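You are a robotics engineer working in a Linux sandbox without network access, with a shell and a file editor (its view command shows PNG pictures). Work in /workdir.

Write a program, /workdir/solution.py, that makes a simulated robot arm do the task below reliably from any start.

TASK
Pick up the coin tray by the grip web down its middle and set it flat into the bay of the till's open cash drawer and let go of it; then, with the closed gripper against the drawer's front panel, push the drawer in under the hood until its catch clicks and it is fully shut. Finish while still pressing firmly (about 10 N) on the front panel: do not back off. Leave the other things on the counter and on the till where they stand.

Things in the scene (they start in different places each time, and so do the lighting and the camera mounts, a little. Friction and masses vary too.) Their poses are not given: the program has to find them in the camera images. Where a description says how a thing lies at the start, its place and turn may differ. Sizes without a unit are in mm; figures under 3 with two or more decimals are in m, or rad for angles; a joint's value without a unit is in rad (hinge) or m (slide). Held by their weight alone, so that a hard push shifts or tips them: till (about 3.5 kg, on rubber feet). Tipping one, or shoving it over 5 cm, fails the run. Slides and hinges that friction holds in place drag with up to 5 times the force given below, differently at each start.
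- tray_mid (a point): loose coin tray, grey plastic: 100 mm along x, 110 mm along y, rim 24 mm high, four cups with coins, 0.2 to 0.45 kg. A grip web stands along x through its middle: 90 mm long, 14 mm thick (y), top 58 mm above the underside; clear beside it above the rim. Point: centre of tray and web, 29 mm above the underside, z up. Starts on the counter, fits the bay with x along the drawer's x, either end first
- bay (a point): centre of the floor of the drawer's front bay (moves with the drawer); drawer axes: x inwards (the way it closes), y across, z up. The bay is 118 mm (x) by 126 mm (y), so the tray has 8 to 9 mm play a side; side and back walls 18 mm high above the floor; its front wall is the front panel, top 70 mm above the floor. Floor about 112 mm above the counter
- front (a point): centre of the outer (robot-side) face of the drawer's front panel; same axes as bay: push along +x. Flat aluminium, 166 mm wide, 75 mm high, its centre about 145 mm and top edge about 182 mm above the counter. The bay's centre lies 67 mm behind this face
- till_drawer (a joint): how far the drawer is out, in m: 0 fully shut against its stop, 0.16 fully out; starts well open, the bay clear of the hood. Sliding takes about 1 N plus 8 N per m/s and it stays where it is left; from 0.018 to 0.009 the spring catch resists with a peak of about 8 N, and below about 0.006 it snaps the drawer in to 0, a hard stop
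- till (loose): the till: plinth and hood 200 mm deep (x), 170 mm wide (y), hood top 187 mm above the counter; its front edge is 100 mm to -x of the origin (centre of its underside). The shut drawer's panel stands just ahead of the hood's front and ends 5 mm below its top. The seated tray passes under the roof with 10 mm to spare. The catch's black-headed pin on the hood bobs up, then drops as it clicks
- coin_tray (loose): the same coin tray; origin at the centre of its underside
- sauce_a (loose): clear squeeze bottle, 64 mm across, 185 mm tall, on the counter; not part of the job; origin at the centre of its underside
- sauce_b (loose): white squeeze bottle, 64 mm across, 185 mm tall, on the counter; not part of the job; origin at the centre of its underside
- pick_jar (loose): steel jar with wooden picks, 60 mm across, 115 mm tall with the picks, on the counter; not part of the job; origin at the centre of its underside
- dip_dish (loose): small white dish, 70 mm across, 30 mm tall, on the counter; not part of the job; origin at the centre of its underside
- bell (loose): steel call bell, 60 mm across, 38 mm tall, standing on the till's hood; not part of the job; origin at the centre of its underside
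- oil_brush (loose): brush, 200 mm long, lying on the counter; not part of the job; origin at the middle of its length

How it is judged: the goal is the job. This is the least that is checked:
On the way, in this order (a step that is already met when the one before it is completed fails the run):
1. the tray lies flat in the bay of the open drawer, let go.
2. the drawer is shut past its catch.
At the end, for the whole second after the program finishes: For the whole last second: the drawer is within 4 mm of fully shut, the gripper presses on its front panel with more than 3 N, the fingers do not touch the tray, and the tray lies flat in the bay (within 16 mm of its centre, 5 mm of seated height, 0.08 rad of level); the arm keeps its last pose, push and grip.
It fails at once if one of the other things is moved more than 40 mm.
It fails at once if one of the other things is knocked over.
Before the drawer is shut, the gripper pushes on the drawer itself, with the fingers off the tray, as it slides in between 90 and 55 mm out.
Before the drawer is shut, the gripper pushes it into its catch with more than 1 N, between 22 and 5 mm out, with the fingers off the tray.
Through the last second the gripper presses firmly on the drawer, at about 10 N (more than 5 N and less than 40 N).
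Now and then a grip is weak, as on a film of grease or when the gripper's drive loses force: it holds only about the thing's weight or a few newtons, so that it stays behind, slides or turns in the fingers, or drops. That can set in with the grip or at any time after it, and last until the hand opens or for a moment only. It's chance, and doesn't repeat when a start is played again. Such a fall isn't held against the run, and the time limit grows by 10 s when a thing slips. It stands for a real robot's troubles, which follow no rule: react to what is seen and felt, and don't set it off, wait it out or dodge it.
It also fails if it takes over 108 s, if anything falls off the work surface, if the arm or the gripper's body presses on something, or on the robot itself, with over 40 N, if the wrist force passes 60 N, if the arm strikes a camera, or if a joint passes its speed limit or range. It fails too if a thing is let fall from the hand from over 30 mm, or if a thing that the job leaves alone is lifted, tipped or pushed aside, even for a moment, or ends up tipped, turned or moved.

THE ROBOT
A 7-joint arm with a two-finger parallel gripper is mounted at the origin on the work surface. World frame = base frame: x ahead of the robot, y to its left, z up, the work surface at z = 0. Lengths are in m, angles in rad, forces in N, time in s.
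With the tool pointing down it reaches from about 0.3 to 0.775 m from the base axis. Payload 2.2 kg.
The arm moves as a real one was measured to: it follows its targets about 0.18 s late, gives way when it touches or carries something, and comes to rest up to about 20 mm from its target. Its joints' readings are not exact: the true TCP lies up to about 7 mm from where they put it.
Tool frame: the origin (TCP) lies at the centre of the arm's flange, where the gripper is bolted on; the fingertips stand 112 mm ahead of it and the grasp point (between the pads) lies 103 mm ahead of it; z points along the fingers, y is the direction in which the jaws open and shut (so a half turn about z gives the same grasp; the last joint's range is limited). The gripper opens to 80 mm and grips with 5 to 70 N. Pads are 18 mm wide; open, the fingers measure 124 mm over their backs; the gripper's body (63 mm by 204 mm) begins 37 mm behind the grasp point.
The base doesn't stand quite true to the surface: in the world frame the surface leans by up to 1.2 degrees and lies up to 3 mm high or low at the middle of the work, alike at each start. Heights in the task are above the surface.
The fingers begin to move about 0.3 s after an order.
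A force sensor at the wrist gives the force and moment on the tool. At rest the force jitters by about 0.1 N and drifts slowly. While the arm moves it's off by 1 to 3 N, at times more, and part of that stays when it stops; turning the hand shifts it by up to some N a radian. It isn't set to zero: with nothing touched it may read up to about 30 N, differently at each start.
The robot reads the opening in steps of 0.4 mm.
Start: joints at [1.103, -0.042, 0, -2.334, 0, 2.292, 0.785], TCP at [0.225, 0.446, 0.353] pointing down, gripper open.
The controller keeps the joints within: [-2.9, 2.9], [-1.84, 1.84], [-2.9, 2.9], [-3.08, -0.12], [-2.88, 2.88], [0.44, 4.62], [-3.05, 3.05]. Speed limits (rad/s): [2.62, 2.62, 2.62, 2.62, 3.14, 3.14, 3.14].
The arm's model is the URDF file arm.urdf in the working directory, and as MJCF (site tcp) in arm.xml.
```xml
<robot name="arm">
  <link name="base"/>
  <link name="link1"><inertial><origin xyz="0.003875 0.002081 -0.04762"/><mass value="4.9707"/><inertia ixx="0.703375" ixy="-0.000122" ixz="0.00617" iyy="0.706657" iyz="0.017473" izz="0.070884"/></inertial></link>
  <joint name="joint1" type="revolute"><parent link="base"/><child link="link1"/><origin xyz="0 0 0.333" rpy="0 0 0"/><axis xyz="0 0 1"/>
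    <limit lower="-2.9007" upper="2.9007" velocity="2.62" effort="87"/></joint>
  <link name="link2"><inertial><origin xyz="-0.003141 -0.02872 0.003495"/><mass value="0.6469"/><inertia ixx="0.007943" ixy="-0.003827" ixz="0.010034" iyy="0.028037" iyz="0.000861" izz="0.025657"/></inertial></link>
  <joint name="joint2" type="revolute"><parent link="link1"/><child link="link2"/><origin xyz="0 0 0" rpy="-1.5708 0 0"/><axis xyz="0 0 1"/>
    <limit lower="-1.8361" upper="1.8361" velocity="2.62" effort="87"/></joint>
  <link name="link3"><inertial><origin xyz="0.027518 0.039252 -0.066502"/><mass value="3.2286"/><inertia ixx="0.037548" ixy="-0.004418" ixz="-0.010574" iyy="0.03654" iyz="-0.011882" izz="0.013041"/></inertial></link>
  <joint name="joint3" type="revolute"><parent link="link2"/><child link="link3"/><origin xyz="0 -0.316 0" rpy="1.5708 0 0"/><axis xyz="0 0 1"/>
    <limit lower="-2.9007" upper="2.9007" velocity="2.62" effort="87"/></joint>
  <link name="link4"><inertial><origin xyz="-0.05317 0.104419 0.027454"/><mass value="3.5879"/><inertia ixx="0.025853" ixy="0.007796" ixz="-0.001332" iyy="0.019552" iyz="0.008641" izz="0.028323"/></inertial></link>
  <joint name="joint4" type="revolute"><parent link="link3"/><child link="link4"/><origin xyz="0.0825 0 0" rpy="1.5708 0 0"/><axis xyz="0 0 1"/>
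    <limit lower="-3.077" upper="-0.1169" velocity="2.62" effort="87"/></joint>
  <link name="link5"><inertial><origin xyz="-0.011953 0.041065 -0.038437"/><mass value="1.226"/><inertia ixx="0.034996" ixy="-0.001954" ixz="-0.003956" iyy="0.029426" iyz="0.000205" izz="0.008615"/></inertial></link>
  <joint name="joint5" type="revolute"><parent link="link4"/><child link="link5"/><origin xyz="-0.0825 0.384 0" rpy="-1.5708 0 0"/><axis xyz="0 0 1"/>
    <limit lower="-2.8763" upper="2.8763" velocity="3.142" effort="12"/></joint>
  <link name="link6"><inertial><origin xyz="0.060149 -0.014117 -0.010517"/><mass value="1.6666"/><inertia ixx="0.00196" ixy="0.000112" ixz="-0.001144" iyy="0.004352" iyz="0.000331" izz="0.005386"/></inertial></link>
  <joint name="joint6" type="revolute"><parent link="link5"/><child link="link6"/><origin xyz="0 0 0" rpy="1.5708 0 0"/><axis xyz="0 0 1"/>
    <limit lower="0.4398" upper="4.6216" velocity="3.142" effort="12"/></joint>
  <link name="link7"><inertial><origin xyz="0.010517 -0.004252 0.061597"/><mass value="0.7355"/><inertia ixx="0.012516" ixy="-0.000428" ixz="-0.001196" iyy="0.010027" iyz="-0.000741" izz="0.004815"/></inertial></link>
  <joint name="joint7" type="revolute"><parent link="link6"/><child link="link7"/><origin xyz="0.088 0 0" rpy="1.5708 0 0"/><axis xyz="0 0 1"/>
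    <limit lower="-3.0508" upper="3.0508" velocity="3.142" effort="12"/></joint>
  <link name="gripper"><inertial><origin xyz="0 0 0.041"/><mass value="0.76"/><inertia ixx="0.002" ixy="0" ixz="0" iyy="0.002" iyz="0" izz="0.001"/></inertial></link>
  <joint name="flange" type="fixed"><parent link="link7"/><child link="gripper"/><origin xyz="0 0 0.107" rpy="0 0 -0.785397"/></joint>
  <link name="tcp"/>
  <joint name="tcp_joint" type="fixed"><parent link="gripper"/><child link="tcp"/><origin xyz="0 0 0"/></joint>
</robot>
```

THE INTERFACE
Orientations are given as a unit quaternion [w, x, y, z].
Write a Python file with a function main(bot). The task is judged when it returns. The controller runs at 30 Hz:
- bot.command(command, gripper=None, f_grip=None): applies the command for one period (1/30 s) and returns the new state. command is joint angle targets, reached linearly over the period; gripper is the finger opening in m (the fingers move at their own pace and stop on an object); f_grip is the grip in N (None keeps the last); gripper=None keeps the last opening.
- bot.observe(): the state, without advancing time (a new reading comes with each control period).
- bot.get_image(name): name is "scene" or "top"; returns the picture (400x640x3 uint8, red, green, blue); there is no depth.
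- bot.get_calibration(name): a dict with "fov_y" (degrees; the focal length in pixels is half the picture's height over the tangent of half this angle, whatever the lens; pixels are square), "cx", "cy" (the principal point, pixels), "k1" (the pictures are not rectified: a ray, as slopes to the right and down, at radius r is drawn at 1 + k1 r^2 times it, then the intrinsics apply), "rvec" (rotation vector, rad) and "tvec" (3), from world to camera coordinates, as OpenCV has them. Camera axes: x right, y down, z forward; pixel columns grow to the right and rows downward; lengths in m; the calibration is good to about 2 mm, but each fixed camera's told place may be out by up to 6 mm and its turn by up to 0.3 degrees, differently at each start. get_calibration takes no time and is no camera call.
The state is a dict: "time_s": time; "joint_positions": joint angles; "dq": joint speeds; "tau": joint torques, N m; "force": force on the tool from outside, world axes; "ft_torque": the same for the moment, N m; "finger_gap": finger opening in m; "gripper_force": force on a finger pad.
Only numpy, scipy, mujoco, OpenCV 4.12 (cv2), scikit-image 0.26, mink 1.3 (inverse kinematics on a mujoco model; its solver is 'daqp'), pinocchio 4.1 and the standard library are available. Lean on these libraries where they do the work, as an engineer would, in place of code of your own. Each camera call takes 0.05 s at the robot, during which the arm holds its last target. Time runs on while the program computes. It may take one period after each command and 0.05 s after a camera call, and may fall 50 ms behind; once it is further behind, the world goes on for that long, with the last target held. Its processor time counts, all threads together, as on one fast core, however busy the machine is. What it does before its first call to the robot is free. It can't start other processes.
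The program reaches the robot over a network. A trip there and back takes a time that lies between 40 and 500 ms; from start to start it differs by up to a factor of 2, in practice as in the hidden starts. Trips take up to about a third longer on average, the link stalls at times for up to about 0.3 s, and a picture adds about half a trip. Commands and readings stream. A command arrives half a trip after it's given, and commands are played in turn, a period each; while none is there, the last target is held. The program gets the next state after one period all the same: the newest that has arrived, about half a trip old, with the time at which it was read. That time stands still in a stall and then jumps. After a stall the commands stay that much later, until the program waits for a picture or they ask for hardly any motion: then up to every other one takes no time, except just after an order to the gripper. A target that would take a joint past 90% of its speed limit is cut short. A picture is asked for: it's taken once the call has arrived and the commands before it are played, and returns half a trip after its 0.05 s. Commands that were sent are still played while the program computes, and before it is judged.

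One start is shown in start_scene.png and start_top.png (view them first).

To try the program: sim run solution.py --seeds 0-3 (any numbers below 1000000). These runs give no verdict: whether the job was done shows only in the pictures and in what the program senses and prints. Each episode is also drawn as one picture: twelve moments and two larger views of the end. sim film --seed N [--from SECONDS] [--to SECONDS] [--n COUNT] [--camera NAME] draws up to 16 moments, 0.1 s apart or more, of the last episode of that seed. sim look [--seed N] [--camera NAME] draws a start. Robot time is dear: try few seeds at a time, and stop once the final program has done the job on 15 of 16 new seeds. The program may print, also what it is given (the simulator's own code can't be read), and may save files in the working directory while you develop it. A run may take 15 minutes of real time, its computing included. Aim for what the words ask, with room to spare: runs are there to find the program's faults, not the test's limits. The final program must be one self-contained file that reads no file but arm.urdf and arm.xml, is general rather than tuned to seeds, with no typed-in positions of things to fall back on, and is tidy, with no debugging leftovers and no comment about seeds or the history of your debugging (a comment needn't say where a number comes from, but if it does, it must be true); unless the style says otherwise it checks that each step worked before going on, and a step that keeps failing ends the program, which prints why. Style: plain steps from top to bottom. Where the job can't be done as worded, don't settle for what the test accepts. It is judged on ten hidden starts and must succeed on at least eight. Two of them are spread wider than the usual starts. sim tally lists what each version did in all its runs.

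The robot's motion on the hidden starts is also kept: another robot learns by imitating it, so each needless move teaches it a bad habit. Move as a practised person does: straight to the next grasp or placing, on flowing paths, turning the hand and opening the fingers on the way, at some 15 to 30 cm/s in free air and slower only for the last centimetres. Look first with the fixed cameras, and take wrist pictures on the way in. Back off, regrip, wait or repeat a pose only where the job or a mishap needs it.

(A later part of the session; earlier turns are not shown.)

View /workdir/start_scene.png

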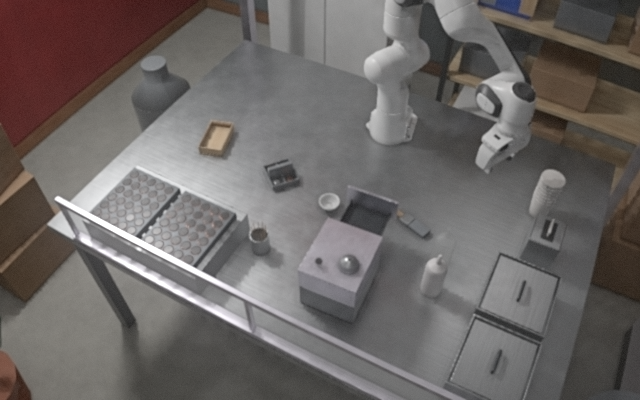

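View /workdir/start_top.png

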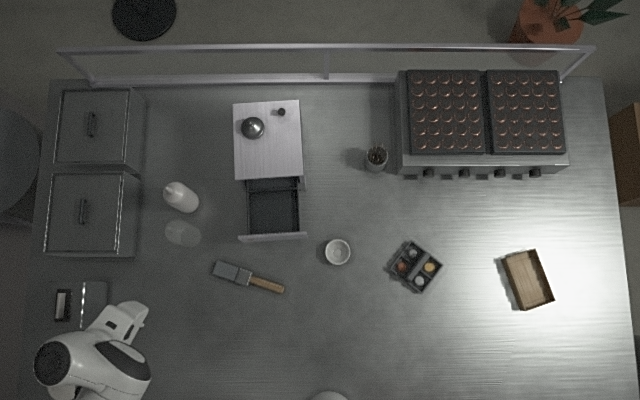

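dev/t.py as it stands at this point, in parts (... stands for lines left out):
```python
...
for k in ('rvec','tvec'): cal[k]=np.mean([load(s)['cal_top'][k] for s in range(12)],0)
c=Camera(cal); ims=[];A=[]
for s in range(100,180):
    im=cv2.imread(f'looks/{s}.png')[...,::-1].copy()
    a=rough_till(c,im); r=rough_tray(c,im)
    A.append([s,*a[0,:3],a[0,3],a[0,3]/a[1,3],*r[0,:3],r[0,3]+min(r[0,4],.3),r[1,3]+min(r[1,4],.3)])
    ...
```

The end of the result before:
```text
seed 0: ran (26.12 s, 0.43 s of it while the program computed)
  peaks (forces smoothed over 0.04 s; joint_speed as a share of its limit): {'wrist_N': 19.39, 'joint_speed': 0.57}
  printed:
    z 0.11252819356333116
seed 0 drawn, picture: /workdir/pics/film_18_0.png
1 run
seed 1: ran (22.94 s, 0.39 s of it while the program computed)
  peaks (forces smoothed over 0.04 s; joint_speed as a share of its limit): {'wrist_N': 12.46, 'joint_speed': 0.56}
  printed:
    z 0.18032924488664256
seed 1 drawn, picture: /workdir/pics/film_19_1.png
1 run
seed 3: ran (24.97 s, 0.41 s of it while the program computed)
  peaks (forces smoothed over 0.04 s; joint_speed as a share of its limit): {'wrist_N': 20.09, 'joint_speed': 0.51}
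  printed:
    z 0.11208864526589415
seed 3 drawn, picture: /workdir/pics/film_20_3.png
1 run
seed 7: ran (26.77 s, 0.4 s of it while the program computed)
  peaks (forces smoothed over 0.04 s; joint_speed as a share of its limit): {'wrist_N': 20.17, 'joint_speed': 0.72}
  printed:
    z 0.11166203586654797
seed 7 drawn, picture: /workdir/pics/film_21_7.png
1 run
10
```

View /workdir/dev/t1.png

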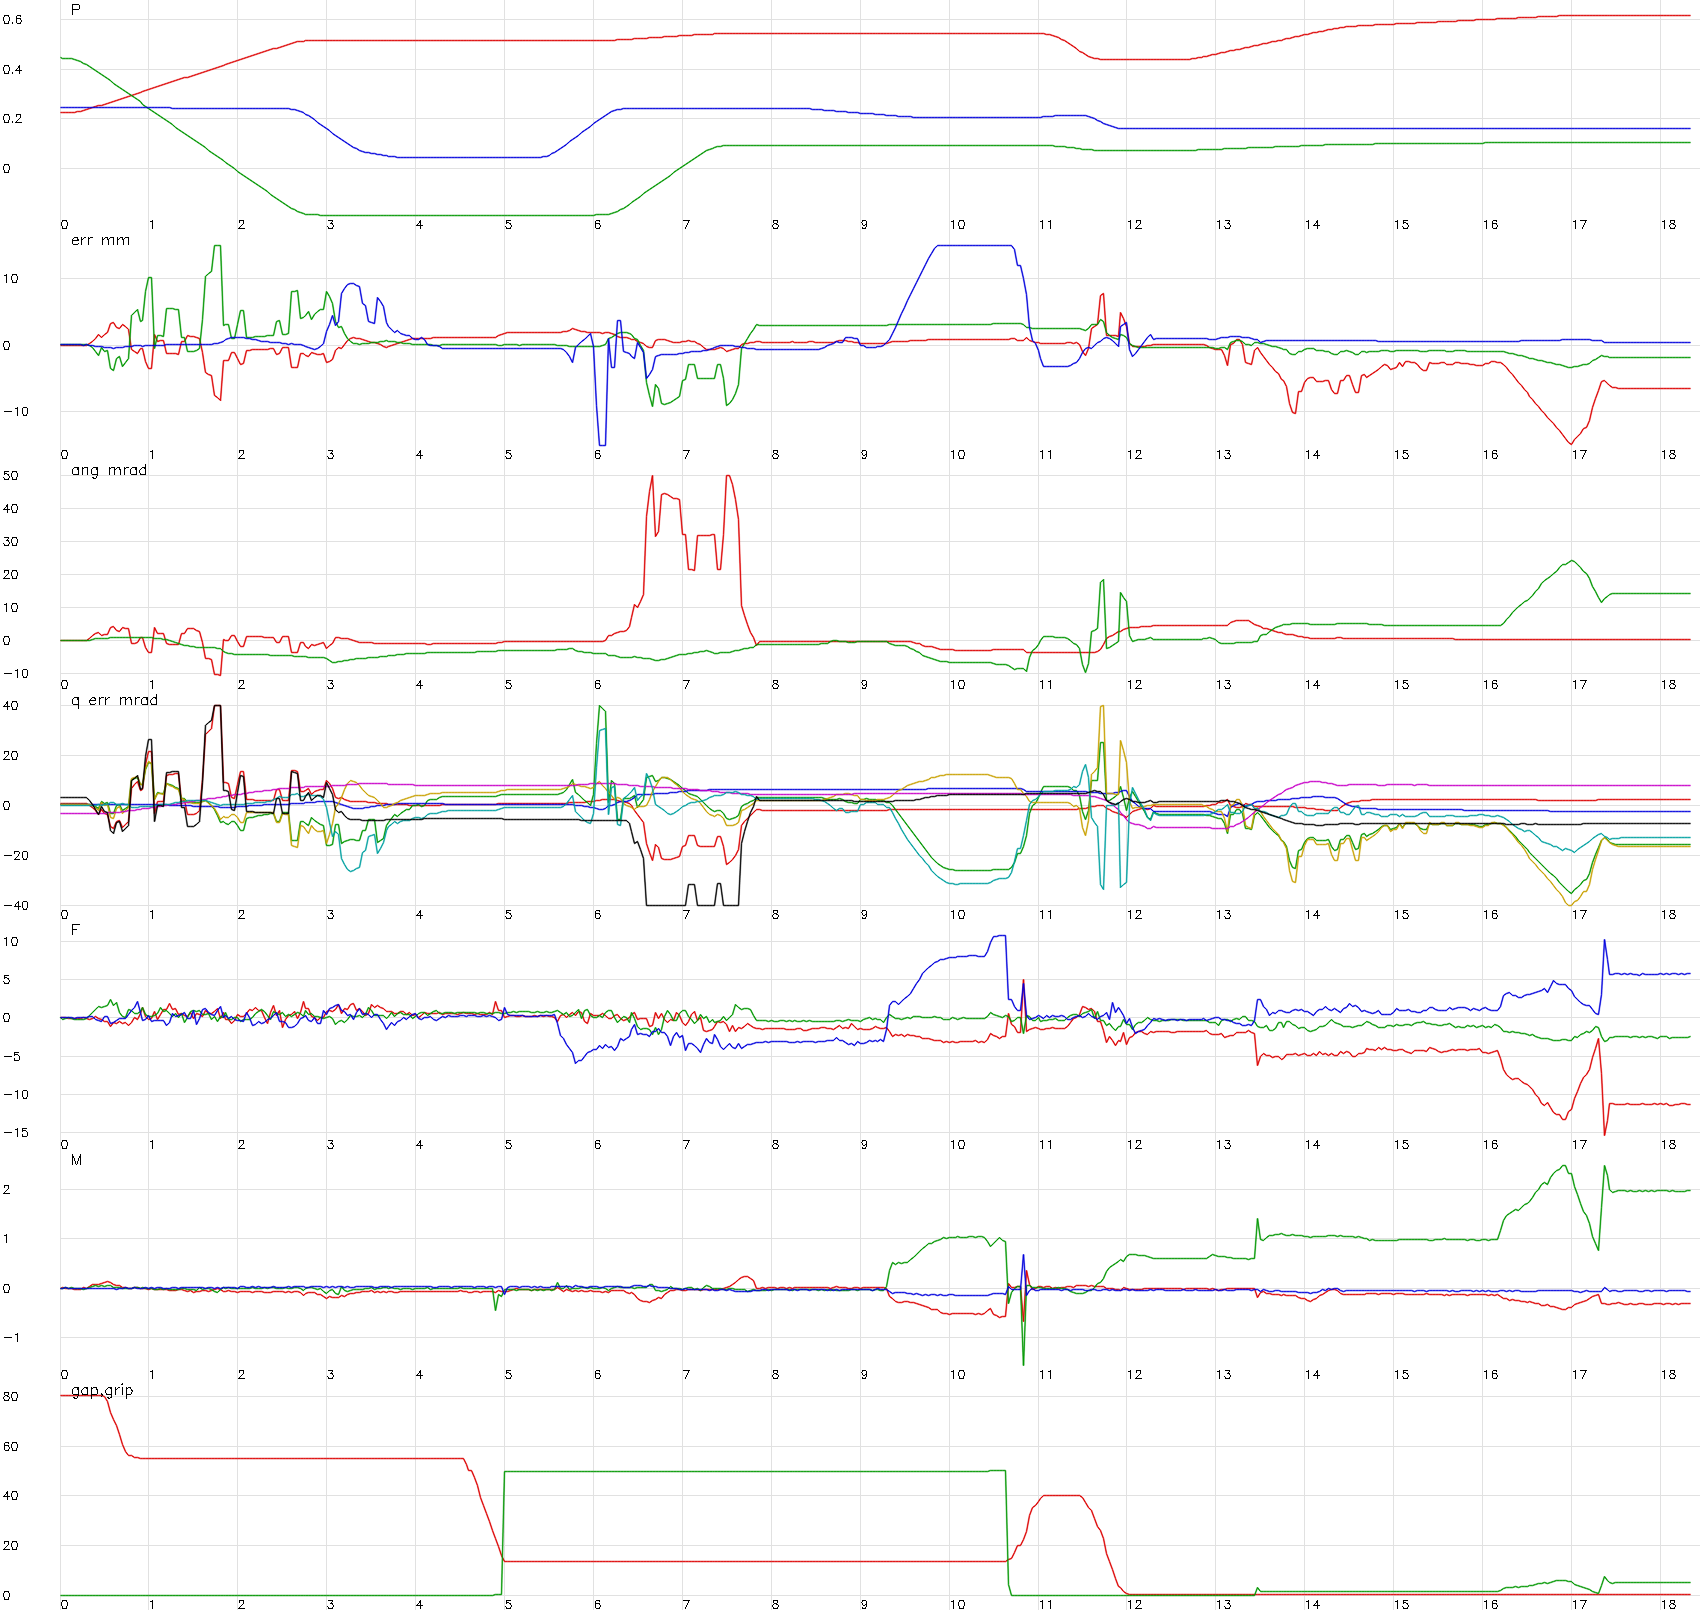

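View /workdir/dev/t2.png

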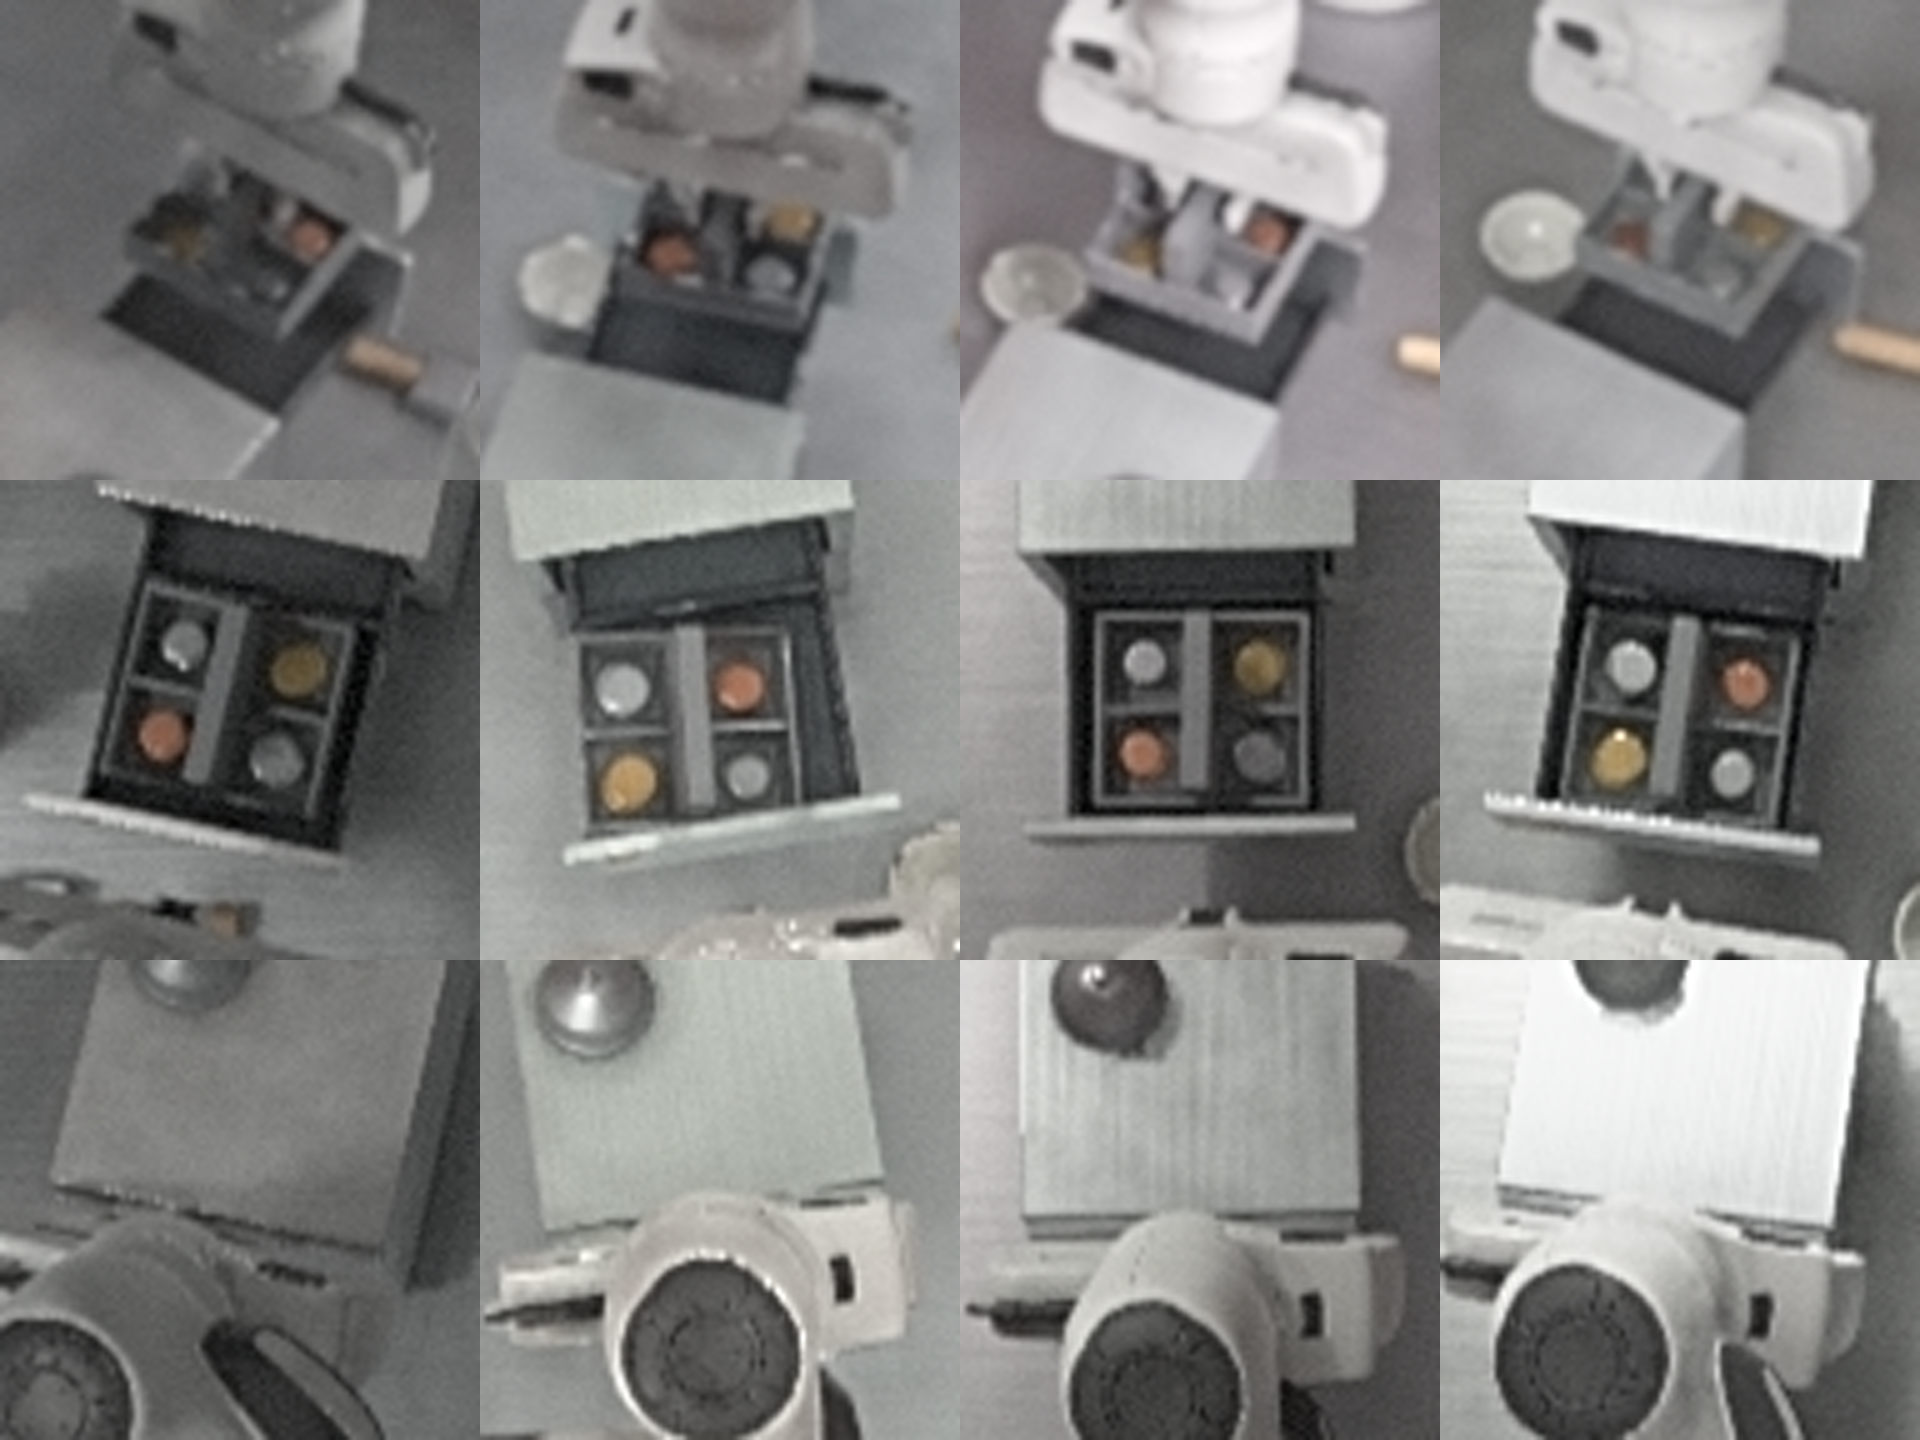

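```bash
cd /workdir; cat > solution.py <<'E'
"""Set the coin tray into the till's drawer, then push the drawer shut.

All poses are in the counter frame: the base frame levelled to the counter, z = 0 on it.
A pose is [x, y, z, yaw, lean], where lean tips the thing's top towards its own +x.
The hand's pose is that of its grasp point, the tray's that of its underside's centre.
The job itself is do_job(), at the end of the file.
"""
from collections import deque

import cv2
import mink
import mujoco
import numpy as np
from scipy.optimize import least_squares
from scipy.spatial.transform import Rotation

cv2.setNumThreads(1)

DT = 1 / 30
X, Y, Z, YAW, LEAN = np.eye(5)

# Sizes, m.
HOOD_TOP, PANEL_TOP, WALL_TOP, BAY_FLOOR = 0.187, 0.182, 0.130, 0.112
BAY_TO_PANEL, BAY_TO_FRONT = 0.059, 0.067
SHUT_BAY = -0.042           # x of the bay's centre in the till's frame when shut
WEB = 0.014
FLANGE_TO_GRASP, GRASP_TO_TIP = 0.103, 0.009

# How the job is done.
GRASP_HEIGHT = 0.043        # grasp point above the tray's underside
HOVER = PANEL_TOP + 0.016   # tray's underside above the counter as it crosses the drawer
TRAVEL = HOVER + GRASP_HEIGHT
PUSH_HEIGHT, PUSH_LEAN, PUSH_GAP = 0.160, -0.35, 0.035
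OPEN, EASED = 0.055, 0.040  # finger openings
GRIP, PRESS, TRAY_WEIGHT = 60.0, 10.0, 3.2
FAST, TURN_RATE = 0.28, 1.3
MARGIN = 0.013              # least room wanted between the hand and other things

# The counter frame as the joint readings see it, and its origin as the cameras do.
BASE_TURN = Rotation.from_rotvec([-0.0043, 0.005, 0.0]).as_matrix()
BASE_SHIFT = np.array([0.0, 0.0, 0.0048])
CAMERA_SHIFT = np.array([0.0, 0.0, -0.003])


class Failure(Exception):
    """The job cannot go on."""


class Mishap(Exception):
    """The tray is not in the hand as it should be; it has to be picked up again."""

    def __init__(self, why, tray_stayed=False):
        super().__init__(why)
        self.tray_stayed = tray_stayed


def rotation(pose):
    return Rotation.from_euler("ZY", pose[3:])


def place(pose, points):
    """Points given in a pose's own frame, in the counter frame."""
    return np.asarray(points) @ rotation(pose).as_matrix().T + pose[:3]


def heading(pose, turn=0.0):
    """The level unit step along a pose's x axis, or at an angle to it."""
    return X * np.cos(pose[3] + turn) + Y * np.sin(pose[3] + turn)


def at_height(pose, z):
    return pose + Z * (z - pose[2])


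def nearest_half_turn(yaw, to):
    return to + (yaw - to + np.pi / 2) % np.pi - np.pi / 2


# ---------------------------------------------------------------- a model of the scene

SHAPES = """
<mujoco><worldbody>
  <body name="till" mocap="true">
    <geom type="box" size=".1 .085 .0935" pos="0 0 .0935" group="1"/>
    <geom name="bell_and_pin" type="box" size=".07 .085 .02" pos=".03 0 .207" group="4"/>
  </body>
  <body name="bay" mocap="true">
    <geom type="box" size=".11 .067 .0035" pos=".051 0 .1085" group="1"/>
    <geom type="box" size=".11 .002 .009" pos=".051 .065 .121" group="1"/>
    <geom type="box" size=".11 .002 .009" pos=".051 -.065 .121" group="1"/>
    <geom type="box" size=".004 .083 .0375" pos="-.063 0 .1445" group="1"/>
  </body>
  <body name="jar" mocap="true"><geom type="cylinder" size=".031 .0575" pos="0 0 .0575" group="4"/></body>
  <body name="dish" mocap="true"><geom type="cylinder" size=".035 .015" pos="0 0 .015" group="4"/></body>
  <body name="hand" mocap="true">
    <geom name="fingers" type="box" size=".011 .032 .023" pos="0 0 .014" group="2"/>
    <geom type="box" size=".0315 .102 .045" pos="0 0 .082" group="2"/>
    <geom type="cylinder" size=".046 .03" pos="0 0 .133" group="2"/>
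    <geom type="sphere" size=".068" pos="0 0 .21" group="2"/>
  </body>
  <body name="tray" mocap="true">
    <geom name="envelope" type="box" size=".05 .055 .012" pos="0 0 .012" group="4"/>
    <geom name="web" type="box" size=".045 .007 .029" pos="0 0 .029"/>
    <geom name="floor" type="box" size=".049 .054 .002" pos="0 0 .002"/>
    <geom type="box" size=".0015 .055 .012" pos=".0485 0 .012"/>
    <geom type="box" size=".0015 .055 .012" pos="-.0485 0 .012"/>
    <geom type="box" size=".05 .0015 .012" pos="0 .0535 .012"/>
    <geom type="box" size=".05 .0015 .012" pos="0 -.0535 .012"/>
    <geom type="box" size=".0015 .054 .011" pos="0 0 .011"/>
    <geom type="cylinder" size=".012 .006" pos=".024 .03 .008"/>
    <geom type="cylinder" size=".012 .006" pos="-.024 .03 .008"/>
    <geom type="cylinder" size=".012 .006" pos="-.024 -.03 .008"/>
    <geom type="cylinder" size=".012 .006" pos=".024 -.03 .008"/>
  </body>
</worldbody></mujoco>"""
TRAY_GROUP, TILL_GROUP, HAND_GROUP = 0, 1, 2


class Scene:
    """Simple shapes at the poses found, for casting rays and measuring clearances."""

    def __init__(self):
        self.model = mujoco.MjModel.from_xml_string(SHAPES)
        self.data = mujoco.MjData(self.model)
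        self.obstacles = self.geoms("till", "bay", "jar", "dish")
        self.hand, self.tray = self.geoms("hand"), self.geoms("tray")[:2]

    def geoms(self, *bodies):
        owners = [self.model.body(name).id for name in bodies]
        return np.flatnonzero(np.isin(self.model.geom_bodyid, owners)).tolist()

    def put(self, **poses):
        for name, pose in poses.items():
            i = self.model.body(name).mocapid[0]
            self.data.mocap_pos[i] = pose[:3]
            mujoco.mju_euler2Quat(self.data.mocap_quat[i], [pose[3], pose[4], 0], "zyx")
        mujoco.mj_kinematics(self.model, self.data)

    def clearance(self, hand, tray=None):
        """Distance of the hand, and of the tray if given, from everything else."""
        self.put(hand=hand, **({} if tray is None else {"tray": tray}))
        moving = self.hand + ([] if tray is None else self.tray)
        return min(mujoco.mj_geomDistance(self.model, self.data, a, b, 0.04, None)
                   for a in moving for b in self.obstacles)

    def cast(self, camera, rays, group):
        """The shape (-1 for none) and the surface normal that each ray meets."""
        n = rays.size // 3
        shape, distance, normal = np.zeros(n, np.int32), np.zeros(n), np.zeros(3 * n)
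        mujoco.mj_multiRay(self.model, self.data, camera.position, rays.ravel(),
                           (np.arange(6) == group).astype(np.uint8), True, -1,
                           shape, distance, normal, n, 10.0)
        return shape.reshape(rays.shape[:2]), normal.reshape(rays.shape)


# ---------------------------------------------------------------- seeing

class Camera:
    def __init__(self, calibration):
        self.turn = Rotation.from_rotvec(np.array(calibration["rvec"])).as_matrix()
        self.position = -self.turn.T @ calibration["tvec"] - CAMERA_SHIFT
        self.focal = 200 / np.tan(np.radians(calibration["fov_y"]) / 2)
        self.centre = np.array([calibration["cx"], calibration["cy"]])
        self.k1 = calibration["k1"]

    def stretch(self, slopes):
        return 1 + self.k1 * (slopes[..., :1] ** 2 + slopes[..., 1:] ** 2)

    def project(self, points):
        p = (points - self.position) @ self.turn.T
        slopes = p[..., :2] / p[..., 2:]
        return slopes * self.stretch(slopes) * self.focal + self.centre

    def rays(self, pixels):
        slopes = drawn = (pixels - self.centre) / self.focal
        for _ in range(4):
            slopes = drawn / self.stretch(slopes)
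        return np.concatenate([slopes, np.ones_like(slopes[..., :1])], -1) @ self.turn

    def point(self, pixels, z):
        rays = self.rays(pixels)
        return self.position + rays * (z - self.position[2]) / rays[..., 2:]


def sample(image, pixels):
    return cv2.remap(image, pixels.astype(np.float32), None, cv2.INTER_LINEAR,
                     borderMode=cv2.BORDER_REPLICATE)


def grey(image):
    return cv2.transform(image.astype(np.float32), np.full((1, 3), 1 / 3))


# Searches run on plan views: the top picture redrawn on a level plane over the arm's reach.
CELL = 0.004
PLAN = np.stack(np.meshgrid(np.arange(0.2, 0.92, CELL), np.arange(-0.56, 0.56, CELL), 0.0,
                            indexing="ij"), -1)[:, :, 0]


def plan_view(camera, image, z):
    """Log brightness and warmth of colour on the plane at height z."""
    view = sample(image, camera.project(PLAN + [0, 0, z])).astype(np.float32)
    level = grey(view) + 20
    return np.log(level), (view[..., 0] - view[..., 2]) / level


def edge_field(view):
    """Edges as doubled-angle vectors, alike for faint and strong, rising and falling ones."""
    gx, gy = np.gradient(cv2.GaussianBlur(view, (0, 0), 0.8))
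    strength = gx * gx + gy * gy + 0.03 ** 2
    return (gx * gx - gy * gy) / strength, 2 * gx * gy / strength


def correlate(view, template):
    return cv2.filter2D(view, -1, template.astype(np.float32))


def template_axes(radius, yaw=0.0):
    steps = np.arange(-round(radius / CELL), round(radius / CELL) + 1) * CELL
    x, y = np.meshgrid(steps, steps, indexing="ij")
    return x * np.cos(yaw) + y * np.sin(yaw), y * np.cos(yaw) - x * np.sin(yaw)


def inside(distance):
    return np.clip(0.5 - distance / CELL, 0, 1)


def patch(x, y, centre, half):
    return inside(np.maximum(abs(x - centre[0]) - half[0], abs(y - centre[1]) - half[1]))


def best_place(scores, yaws, z=0.0):
    """The pose with the highest score, in a stack of score maps (one per yaw)."""
    k, i, j = np.unravel_index(scores.argmax(), scores.shape)
    return np.array([*PLAN[i, j, :2], z, yaws[k], 0]), scores[k, i, j]


def till_templates(yaw):
    """The hood's outline, the drawer's sides, and the dark bay before the lighter hood."""
    x, y = template_axes(0.22, yaw)
    ends = patch(abs(x), y, (0.1, 0), (0.003, 0.085))
    sides = patch(x, abs(y), (0, 0.085), (0.1, 0.003))
    drawer = patch(x, abs(y), (-0.16, 0.067), (0.045, 0.003))
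    hood, bay = patch(x, y, (-0.07, 0), (0.025, 0.07)), patch(x, y, (-0.15, 0), (0.04, 0.04))
    return ends - sides, -drawer, hood / hood.sum() - bay / bay.sum()


def tray_templates(yaw):
    """Dark cups with bright coins; the gold and the copper coins lie on one diagonal."""
    x, y = template_axes(0.075, yaw)
    whole = patch(x, y, (0, 0), (0.053, 0.058))
    coins = inside(np.hypot(abs(x) - 0.024, abs(y) - 0.030) - 0.012)
    shade = 1.2 * coins - patch(abs(x), abs(y), (0.0245, 0.030), (0.022, 0.022))
    shade = whole * (shade - (shade * whole).sum() / whole.sum())
    return shade / np.linalg.norm(shade), -2 * coins * np.sign(x * y) / coins.sum()


TILL_YAWS = np.radians(np.arange(-35, 36, 5))
TILL_TEMPLATES = [till_templates(yaw) for yaw in TILL_YAWS]
TRAY_YAWS = np.radians(np.arange(0, 180, 7.5))
TRAY_TEMPLATES = [tray_templates(yaw) for yaw in TRAY_YAWS]


def hood_outline():
    """The edge of the hood's top as 24 pieces of 8 points."""
    corners = np.array([(-1, -1, 1), (1, -1, 1), (1, 1, 1), (-1, 1, 1)]) * [0.1, 0.085, HOOD_TOP]
    share = np.linspace(0.04, 0.96, 48).reshape(6, 8, 1)
    return np.concatenate([a + (b - a) * share for a, b in zip(corners, np.roll(corners, -1, 0))])


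def fit_hood(camera, image, till, free, reaches):
    """Move the hood's outline onto nearby edges. Returns the pose and the share that fits."""
    outline, image, free = hood_outline(), grey(image), np.array(free)
    for reach in reaches:
        pixels = camera.project(place(till, outline))
        along = pixels[:, -1] - pixels[:, 0]
        across = along[:, ::-1] * [1, -1] / np.linalg.norm(along, axis=1, keepdims=True)
        steps = np.arange(-reach - 0.75, reach + 0.76, 0.25)
        probes = pixels[:, :, None] + across[:, None, None] * steps[:, None]
        profile = sample(image, probes.reshape(-1, len(steps), 2)).reshape(probes.shape[:3]).mean(1)
        slope = np.abs(profile[:, 6:] - profile[:, :-6])
        seen = pixels.mean(1) + across * steps[3:-3][slope.argmax(1), None]
        trust = np.clip(slope.max(1) / 12, 0, 1)

        def miss(change):
            drawn = camera.project(place(till + change @ free, outline)).mean(1)
            return trust * ((drawn - seen) * across).sum(1)

        fit = least_squares(miss, np.zeros(len(free)), loss="cauchy", f_scale=reach / 4,
                            x_scale=0.003)
        till = till + fit.x @ free
    return till, np.mean(trust * (np.abs(fit.fun) < 1))


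def find_till(top, top_image, side, side_image):
    """The till's pose. Both cameras are shifted so that they agree on it."""
    view = plan_view(top, top_image, HOOD_TOP)[0]
    hood_edges, wall_edges = edge_field(view), edge_field(plan_view(top, top_image, WALL_TOP)[0])
    scores = []
    for yaw, (hood, drawer, contrast) in zip(TILL_YAWS, TILL_TEMPLATES):
        c, s = np.cos(2 * yaw), np.sin(2 * yaw)
        scores.append(correlate(c * hood_edges[0] + s * hood_edges[1], hood)
                      + correlate(c * wall_edges[0] + s * wall_edges[1], drawer)
                      + 200 * np.minimum(correlate(view, contrast), 0.7))
    rough = best_place(np.array(scores), TILL_YAWS)[0]
    from_top, top_share = fit_hood(top, top_image, rough, [X, Y, 10 * YAW], (5, 2, 1.5))
    from_side, side_share = fit_hood(side, side_image, from_top, [X, Y], (7, 4, 2, 1.5))
    if min(top_share, side_share) < 0.4:
        raise Failure("the till was not found in the pictures")
    till = 0.65 * from_top + 0.35 * from_side
    top.position = top.position + (till - from_top)[:3]
    side.position = side.position + (till - from_side)[:3]
    return till


def find_bay(top, image, till):
    """The bay's pose (at counter height), from the step between dark bay and bright panel."""
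    x = np.arange(-0.275, -0.18, 0.0005)
    points = np.stack(np.broadcast_arrays(x[:, None], np.linspace(-0.05, 0.05, 30), PANEL_TOP), -1)
    profile = np.median(sample(grey(image), top.project(place(till, points))), 1)
    step = (profile[:-8] - profile[8:]) / (profile[8:] + 20)
    if step.max() < 0.15:
        raise Failure("the open drawer's front panel was not found")
    return till + heading(till) * (x[4:-4][step.argmax()] + BAY_TO_PANEL)


def hidden_by_till(scene, top, z):
    """Which cells of the plan view at height z show the till or its drawer."""
    return scene.cast(top, PLAN + [0, 0, z] - top.position, TILL_GROUP)[0] >= 0


def find_round(scene, top, image, radius, z, warmth_gain, taken):
    """The best circle of this radius and height, away from the till and the poses taken."""
    view, warmth = plan_view(top, image, z)
    x, y = template_axes(radius + 0.01)
    r, angle = np.hypot(x, y), 2 * np.arctan2(y, x)
    ring, disc = inside(abs(r - radius) - 0.003), inside(r - 0.7 * radius)
    edges = edge_field(view)
    score = (correlate(edges[0], ring * np.cos(angle) / ring.sum())
             + correlate(edges[1], ring * np.sin(angle) / ring.sum()))
    contrast = disc / disc.sum() - ring / ring.sum()
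    score += warmth_gain * np.clip(correlate(warmth, contrast), -0.1, 0.1)
    score[hidden_by_till(scene, top, z)] = -1
    for pose in taken:
        score[np.linalg.norm(PLAN[..., :2] - pose[:2], axis=-1) < 0.06] = -1
    return best_place(score[None], [0])


def search_tray(top, image, z, visible):
    """The likeliest place of the tray standing at height z, and its score (1 is a clear view)."""
    view, warmth = plan_view(top, image, z + 0.018)
    visible = visible.astype(np.float32)

    def local_mean(values):
        return cv2.blur(values * visible, (27, 27)) / (cv2.blur(visible, (27, 27)) + 1e-3)

    mean = local_mean(view)
    spread = 27 * np.sqrt(np.maximum(local_mean(view * view) - mean * mean, 0) + 0.08 ** 2)
    view, warmth = (view - mean) * visible, (warmth - local_mean(warmth)) * visible
    scores = [correlate(view, shade) / spread + np.minimum(correlate(warmth, coins), 0.3)
              for shade, coins in TRAY_TEMPLATES]
    return best_place(np.array(scores), TRAY_YAWS, z)


def tray_layers(scene, camera, tray, pixels):
    """How much of each pixel each differently lit face of the tray covers."""
    n = len(pixels)
    fine = pixels[0, 0] - 0.25 + np.mgrid[:2 * n, :2 * n].T / 2
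    scene.put(tray=tray)
    shape, normal = scene.cast(camera, camera.rays(fine), TRAY_GROUP)
    facing = np.abs(normal @ rotation(tray).as_matrix()).argmax(-1)
    part = shape - scene.model.geom("web").id
    face = np.select([part < 0, part == 0, part == 1, part < 7],
                     [-1, facing, 3, 4 + facing], part)
    layers = (face[..., None] == np.arange(11)).astype(np.float32)
    layers = layers.reshape(n, 2, n, 2, -1).mean((1, 3))
    return cv2.GaussianBlur(layers, (0, 0), 0.7)


def fit_tray(scene, camera, image, tray, free, cover=None, backdrop=None, reach=0):
    """Refine the tray's pose by drawing it and comparing that with the picture.

    Each face gets the colour that fits best, so the lighting does not matter. What the shapes
    of group `cover` hide is left out; `backdrop` is the same view without the tray; `reach` is
    how many pixels to search first. Returns the pose and the share of the picture explained.
    """
    channels = cv2.transform(image.astype(np.float32), np.array([[1, 1, 1], [2, 0, -2]]) / 3)
    backdrop = np.zeros(image.shape[:2], np.float32) if backdrop is None else grey(backdrop)
    free = np.array(free)
    pixels = np.round(camera.project(place(tray, [0, 0, 0.02]))) + np.mgrid[-36:37, -36:37].T
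    layers = tray_layers(scene, camera, tray, pixels)
    shown = np.ones(pixels.shape[:2], np.uint8)
    if cover is not None:
        shown = np.uint8(scene.cast(camera, camera.rays(pixels), cover)[0] < 0)
    used = (cv2.dilate(np.uint8(layers.sum(-1) > 0.5), np.ones((7, 7)))
            & cv2.erode(shown, np.ones((3, 3)))) > 0
    if used.sum() < 200:
        return tray, 0.0

    def colour(layers, pixels, weight):
        """Best colours of faces and ground, with the errors left with and without the tray."""
        seen = sample(channels, pixels)[used]
        ground = np.column_stack([np.ones(len(seen)), sample(backdrop, pixels)[used] / 100])
        terms = np.hstack([layers[used], ground * (1 - layers[used].sum(1, keepdims=True))])

        def solve(a):
            return np.linalg.solve(a.T * weight @ a + 1e-3 * np.eye(a.shape[1]), a.T * weight @ seen)

        colours = solve(terms)
        return (colours[:-2], ground @ colours[-2:], terms,
                seen - terms @ colours, seen - ground @ solve(ground))

    def explained(shift):
        error, bare = colour(layers, pixels + shift, 1.0)[3:]
        return 1 - np.abs(error).sum() / np.abs(bare).sum()

    steps = range(-reach, reach + 1, 2)
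    shift = max(([u, v] for u in steps for v in steps), key=explained)
    pixels = pixels + shift
    tray = np.r_[camera.point(camera.project(tray[:3]) + shift, tray[2]), tray[3:]]

    weight = 1.0
    for _ in range(7):
        layers = tray_layers(scene, camera, tray, pixels)
        colours, ground, terms, error, _ = colour(layers, pixels, weight)
        size = np.linalg.norm(error, axis=1)
        weight = 1 / (1 + (size / (2.5 * np.median(size))) ** 2)
        slopes = [g[used] @ colours - g[used].sum(1, keepdims=True) * ground
                  for g in np.gradient(layers, axis=(1, 0))]
        points = camera.point(pixels[used], tray[2] + 0.02)
        own = rotation(tray).inv().apply(points - tray[:3])
        flows = [(camera.project(place(tray + 1e-4 * axis, own)) - camera.project(points)) / 1e-4
                 for axis in free]
        jacobian = np.stack([-(slopes[0] * f[:, :1] + slopes[1] * f[:, 1:]).ravel() for f in flows], 1)
        root = np.sqrt(weight).repeat(2)
        tray = tray + np.linalg.lstsq(jacobian * root[:, None], error.ravel() * root)[0] @ free
    return tray, explained([0, 0])
E
cat > dev/t.py <<'E'
import sys; sys.path.insert(0,'..')
from common import load,tile
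from solution import *
import time,pickle
np.set_printoptions(precision=4,suppress=True,linewidth=180)
cal=dict(load(0)['cal_top']); 
for k in ('rvec','tvec'): cal[k]=np.mean([load(s)['cal_top'][k] for s in range(12)],0)
sc=Scene(); ims=[]; import solution; R={}
real=solution.fit_hood
for s in list(range(12))+list(range(100,180)):
    t0=time.time()
    if s<100:
        d=load(s); top=Camera(d['cal_top']); im=d['top'][0]; till=find_till(top,im,Camera(d['cal_scene']),d['scene'][0])
    else:
        top=Camera(cal); im=cv2.imread(f'looks/{s}.png')[...,::-1].copy(); till=find_till(top,im,Camera(cal),im)
    t1=time.time()
    bay=find_bay(top,im,till); sc.put(till=till,bay=bay)
    r,q=search_tray(top,im,0,~hidden_by_till(sc,top,.018)); t2=time.time()
    tr,e=fit_tray(sc,top,im,r,[X,Y,YAW],TILL_GROUP); t3=time.time()
    jar,qj=find_round(sc,top,im,.028,.07,3,[tr]); dish,qd=find_round(sc,top,im,.034,.03,0,[tr,jar]); t4=time.time()
    R[s]=(till,bay,tr,jar,dish)
    if s<12 or q<.7 or e<.3 or qj<.5 or qd<.45: print(s,np.linalg.norm(bay-till).round(4),round(q,2),(tr-r)[[0,1,3]],round(e,2),'jar',round(qj,2),'dish',round(qd,2),np.diff([t0,t1,t2,t3,t4]).round(2))
    v=im[...,::-1].copy()
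    poly=lambda P,c:cv2.polylines(v,[np.round(top.project(P)*16).astype(np.int32)],True,c,1,cv2.LINE_AA,4)
    poly(place(till,hood_outline()[:,0]),(0,255,0)); poly(place(bay,[(-.059,-.083,.182),(-.059,.083,.182)]),(0,255,0))
    poly(place(tr,[(-.05,-.055,.024),(.05,-.055,.024),(.05,.055,.024),(-.05,.055,.024)]),(0,0,255)); poly(place(tr,[(-.05,0,.058),(.05,0,.058)]),(0,0,255))
    a=np.linspace(0,6.28,20); C=np.c_[np.cos(a),np.sin(a),0*a]
    poly(place(jar,C*.03+[0,0,.07]),(0,255,255)); poly(place(dish,C*.035+[0,0,.03]),(255,0,0))
    v=v[70:340,170:510].copy(); cv2.putText(v,str(s),(2,20),0,.7,(0,255,255),2); ims.append(cv2.resize(v,None,fx=.58,fy=.58,interpolation=cv2.INTER_AREA))
cv2.imwrite('t1.png',tile(ims,10)); pickle.dump(R,open('poses.pk','wb'))
E
cd dev; OMP_NUM_THREADS=1 python t.py
```

View /workdir/dev/t1.png

```text
0 0.191 0.96 [ 0.0007 -0.0032  0.0142] 0.56 jar 1.02 dish 0.72 [0.14 0.13 0.05 0.03]
1 0.181 0.85 [-0.0008 -0.0009 -0.0075] 0.68 jar 0.91 dish 0.66 [0.13 0.13 0.05 0.03]
2 0.188 0.8 [ 0.0016 -0.0016  0.0086] 0.52 jar 0.83 dish 0.64 [0.13 0.13 0.05 0.03]
3 0.1785 0.85 [-0.002  -0.0012 -0.0553] 0.54 jar 1.02 dish 0.79 [0.13 0.13 0.05 0.03]
4 0.1855 0.9 [-0.0005  0.0007 -0.0353] 0.58 jar 1.11 dish 0.65 [0.14 0.13 0.05 0.03]
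5 0.176 0.9 [ 0.0015 -0.0012 -0.0076] 0.5 jar 1.03 dish 0.89 [0.13 0.12 0.05 0.03]
6 0.194 0.76 [-0.0011  0.0024  0.0205] 0.6 jar 0.7 dish 0.58 [0.12 0.12 0.04 0.03]
7 0.1815 0.83 [-0.0025  0.0019  0.0093] 0.61 jar 1.19 dish 0.8 [0.11 0.12 0.04 0.03]
8 0.1915 0.91 [0.0005 0.0008 0.0327] 0.63 jar 0.98 dish 0.6 [0.13 0.12 0.04 0.03]
9 0.1885 0.91 [-0.0013 -0.0012 -0.0156] 0.51 jar 0.99 dish 0.76 [0.13 0.13 0.05 0.03]
10 0.185 0.82 [ 0.0011 -0.0022 -0.0062] 0.54 jar 0.79 dish 0.7 [0.13 0.14 0.06 0.03]
11 0.1785 0.85 [ 0.0039 -0.0012  0.0059] 0.66 jar 0.96 dish 0.56 [0.14 0.14 0.05 0.03]
103 0.1925 0.42 [ 0.0018  0.0023 -0.0292] 0.63 jar 0.78 dish 0.8 [0.14 0.13 0.05 0.03]
104 0.186 0.67 [0.0016 0.0043 0.0436] 0.64 jar 1.07 dish 0.73 [0.14 0.13 0.05 0.03]
115 0.175 0.64 [-0.0034 -0.0005 -0.0327] 0.52 jar 1.17 dish 0.72 [0.14 0.13 0.05 0.03]
118 0.187 0.69 [-0.0019 -0.0026 -0.0395] 0.56 jar 1.09 dish 0.88 [0.14 0.14 0.05 0.03]
123 0.1795 0.6 [-0.0028  0.0033  0.0567] 0.54 jar 1.02 dish 0.8 [0.14 0.14 0.05 0.03]
137 0.1825 0.62 [-0.0029  0.0035  0.0107] 0.44 jar 1.1 dish 0.64 [0.14 0.14 0.05 0.03]
143 0.1905 0.68 [-0.0006  0.0046  0.0434] 0.66 jar 0.87 dish 0.59 [0.14 0.14 0.05 0.03]
145 0.193 0.61 [-0.0019  0.0012 -0.0563] 0.64 jar 0.94 dish 0.56 [0.15 0.14 0.05 0.03]
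151 0.1835 0.69 [-0.0031 -0.0019  0.0412] 0.52 jar 0.96 dish 0.78 [0.15 0.14 0.05 0.03]
163 0.179 0.69 [-0.0013  0.0022  0.001 ] 0.46 jar 0.77 dish 0.7 [0.15 0.14 0.05 0.03]
165 0.1945 0.63 [-0.0013 -0.0009 -0.0506] 0.58 jar 0.89 dish 0.66 [0.15 0.14 0.06 0.04]
171 0.194 0.39 [ 0.0026 -0.0008  0.0683] 0.54 jar 1.01 dish 0.57 [0.14 0.14 0.05 0.03]
172 0.1815 0.61 [ 0.0006  0.0049 -0.0582] 0.6 jar 1.12 dish 0.75 [0.16 0.14 0.06 0.04]
174 0.1805 0.68 [-0.0019  0.0018 -0.0547] 0.43 jar 0.75 dish 0.87 [0.14 0.14 0.06 0.03]
```

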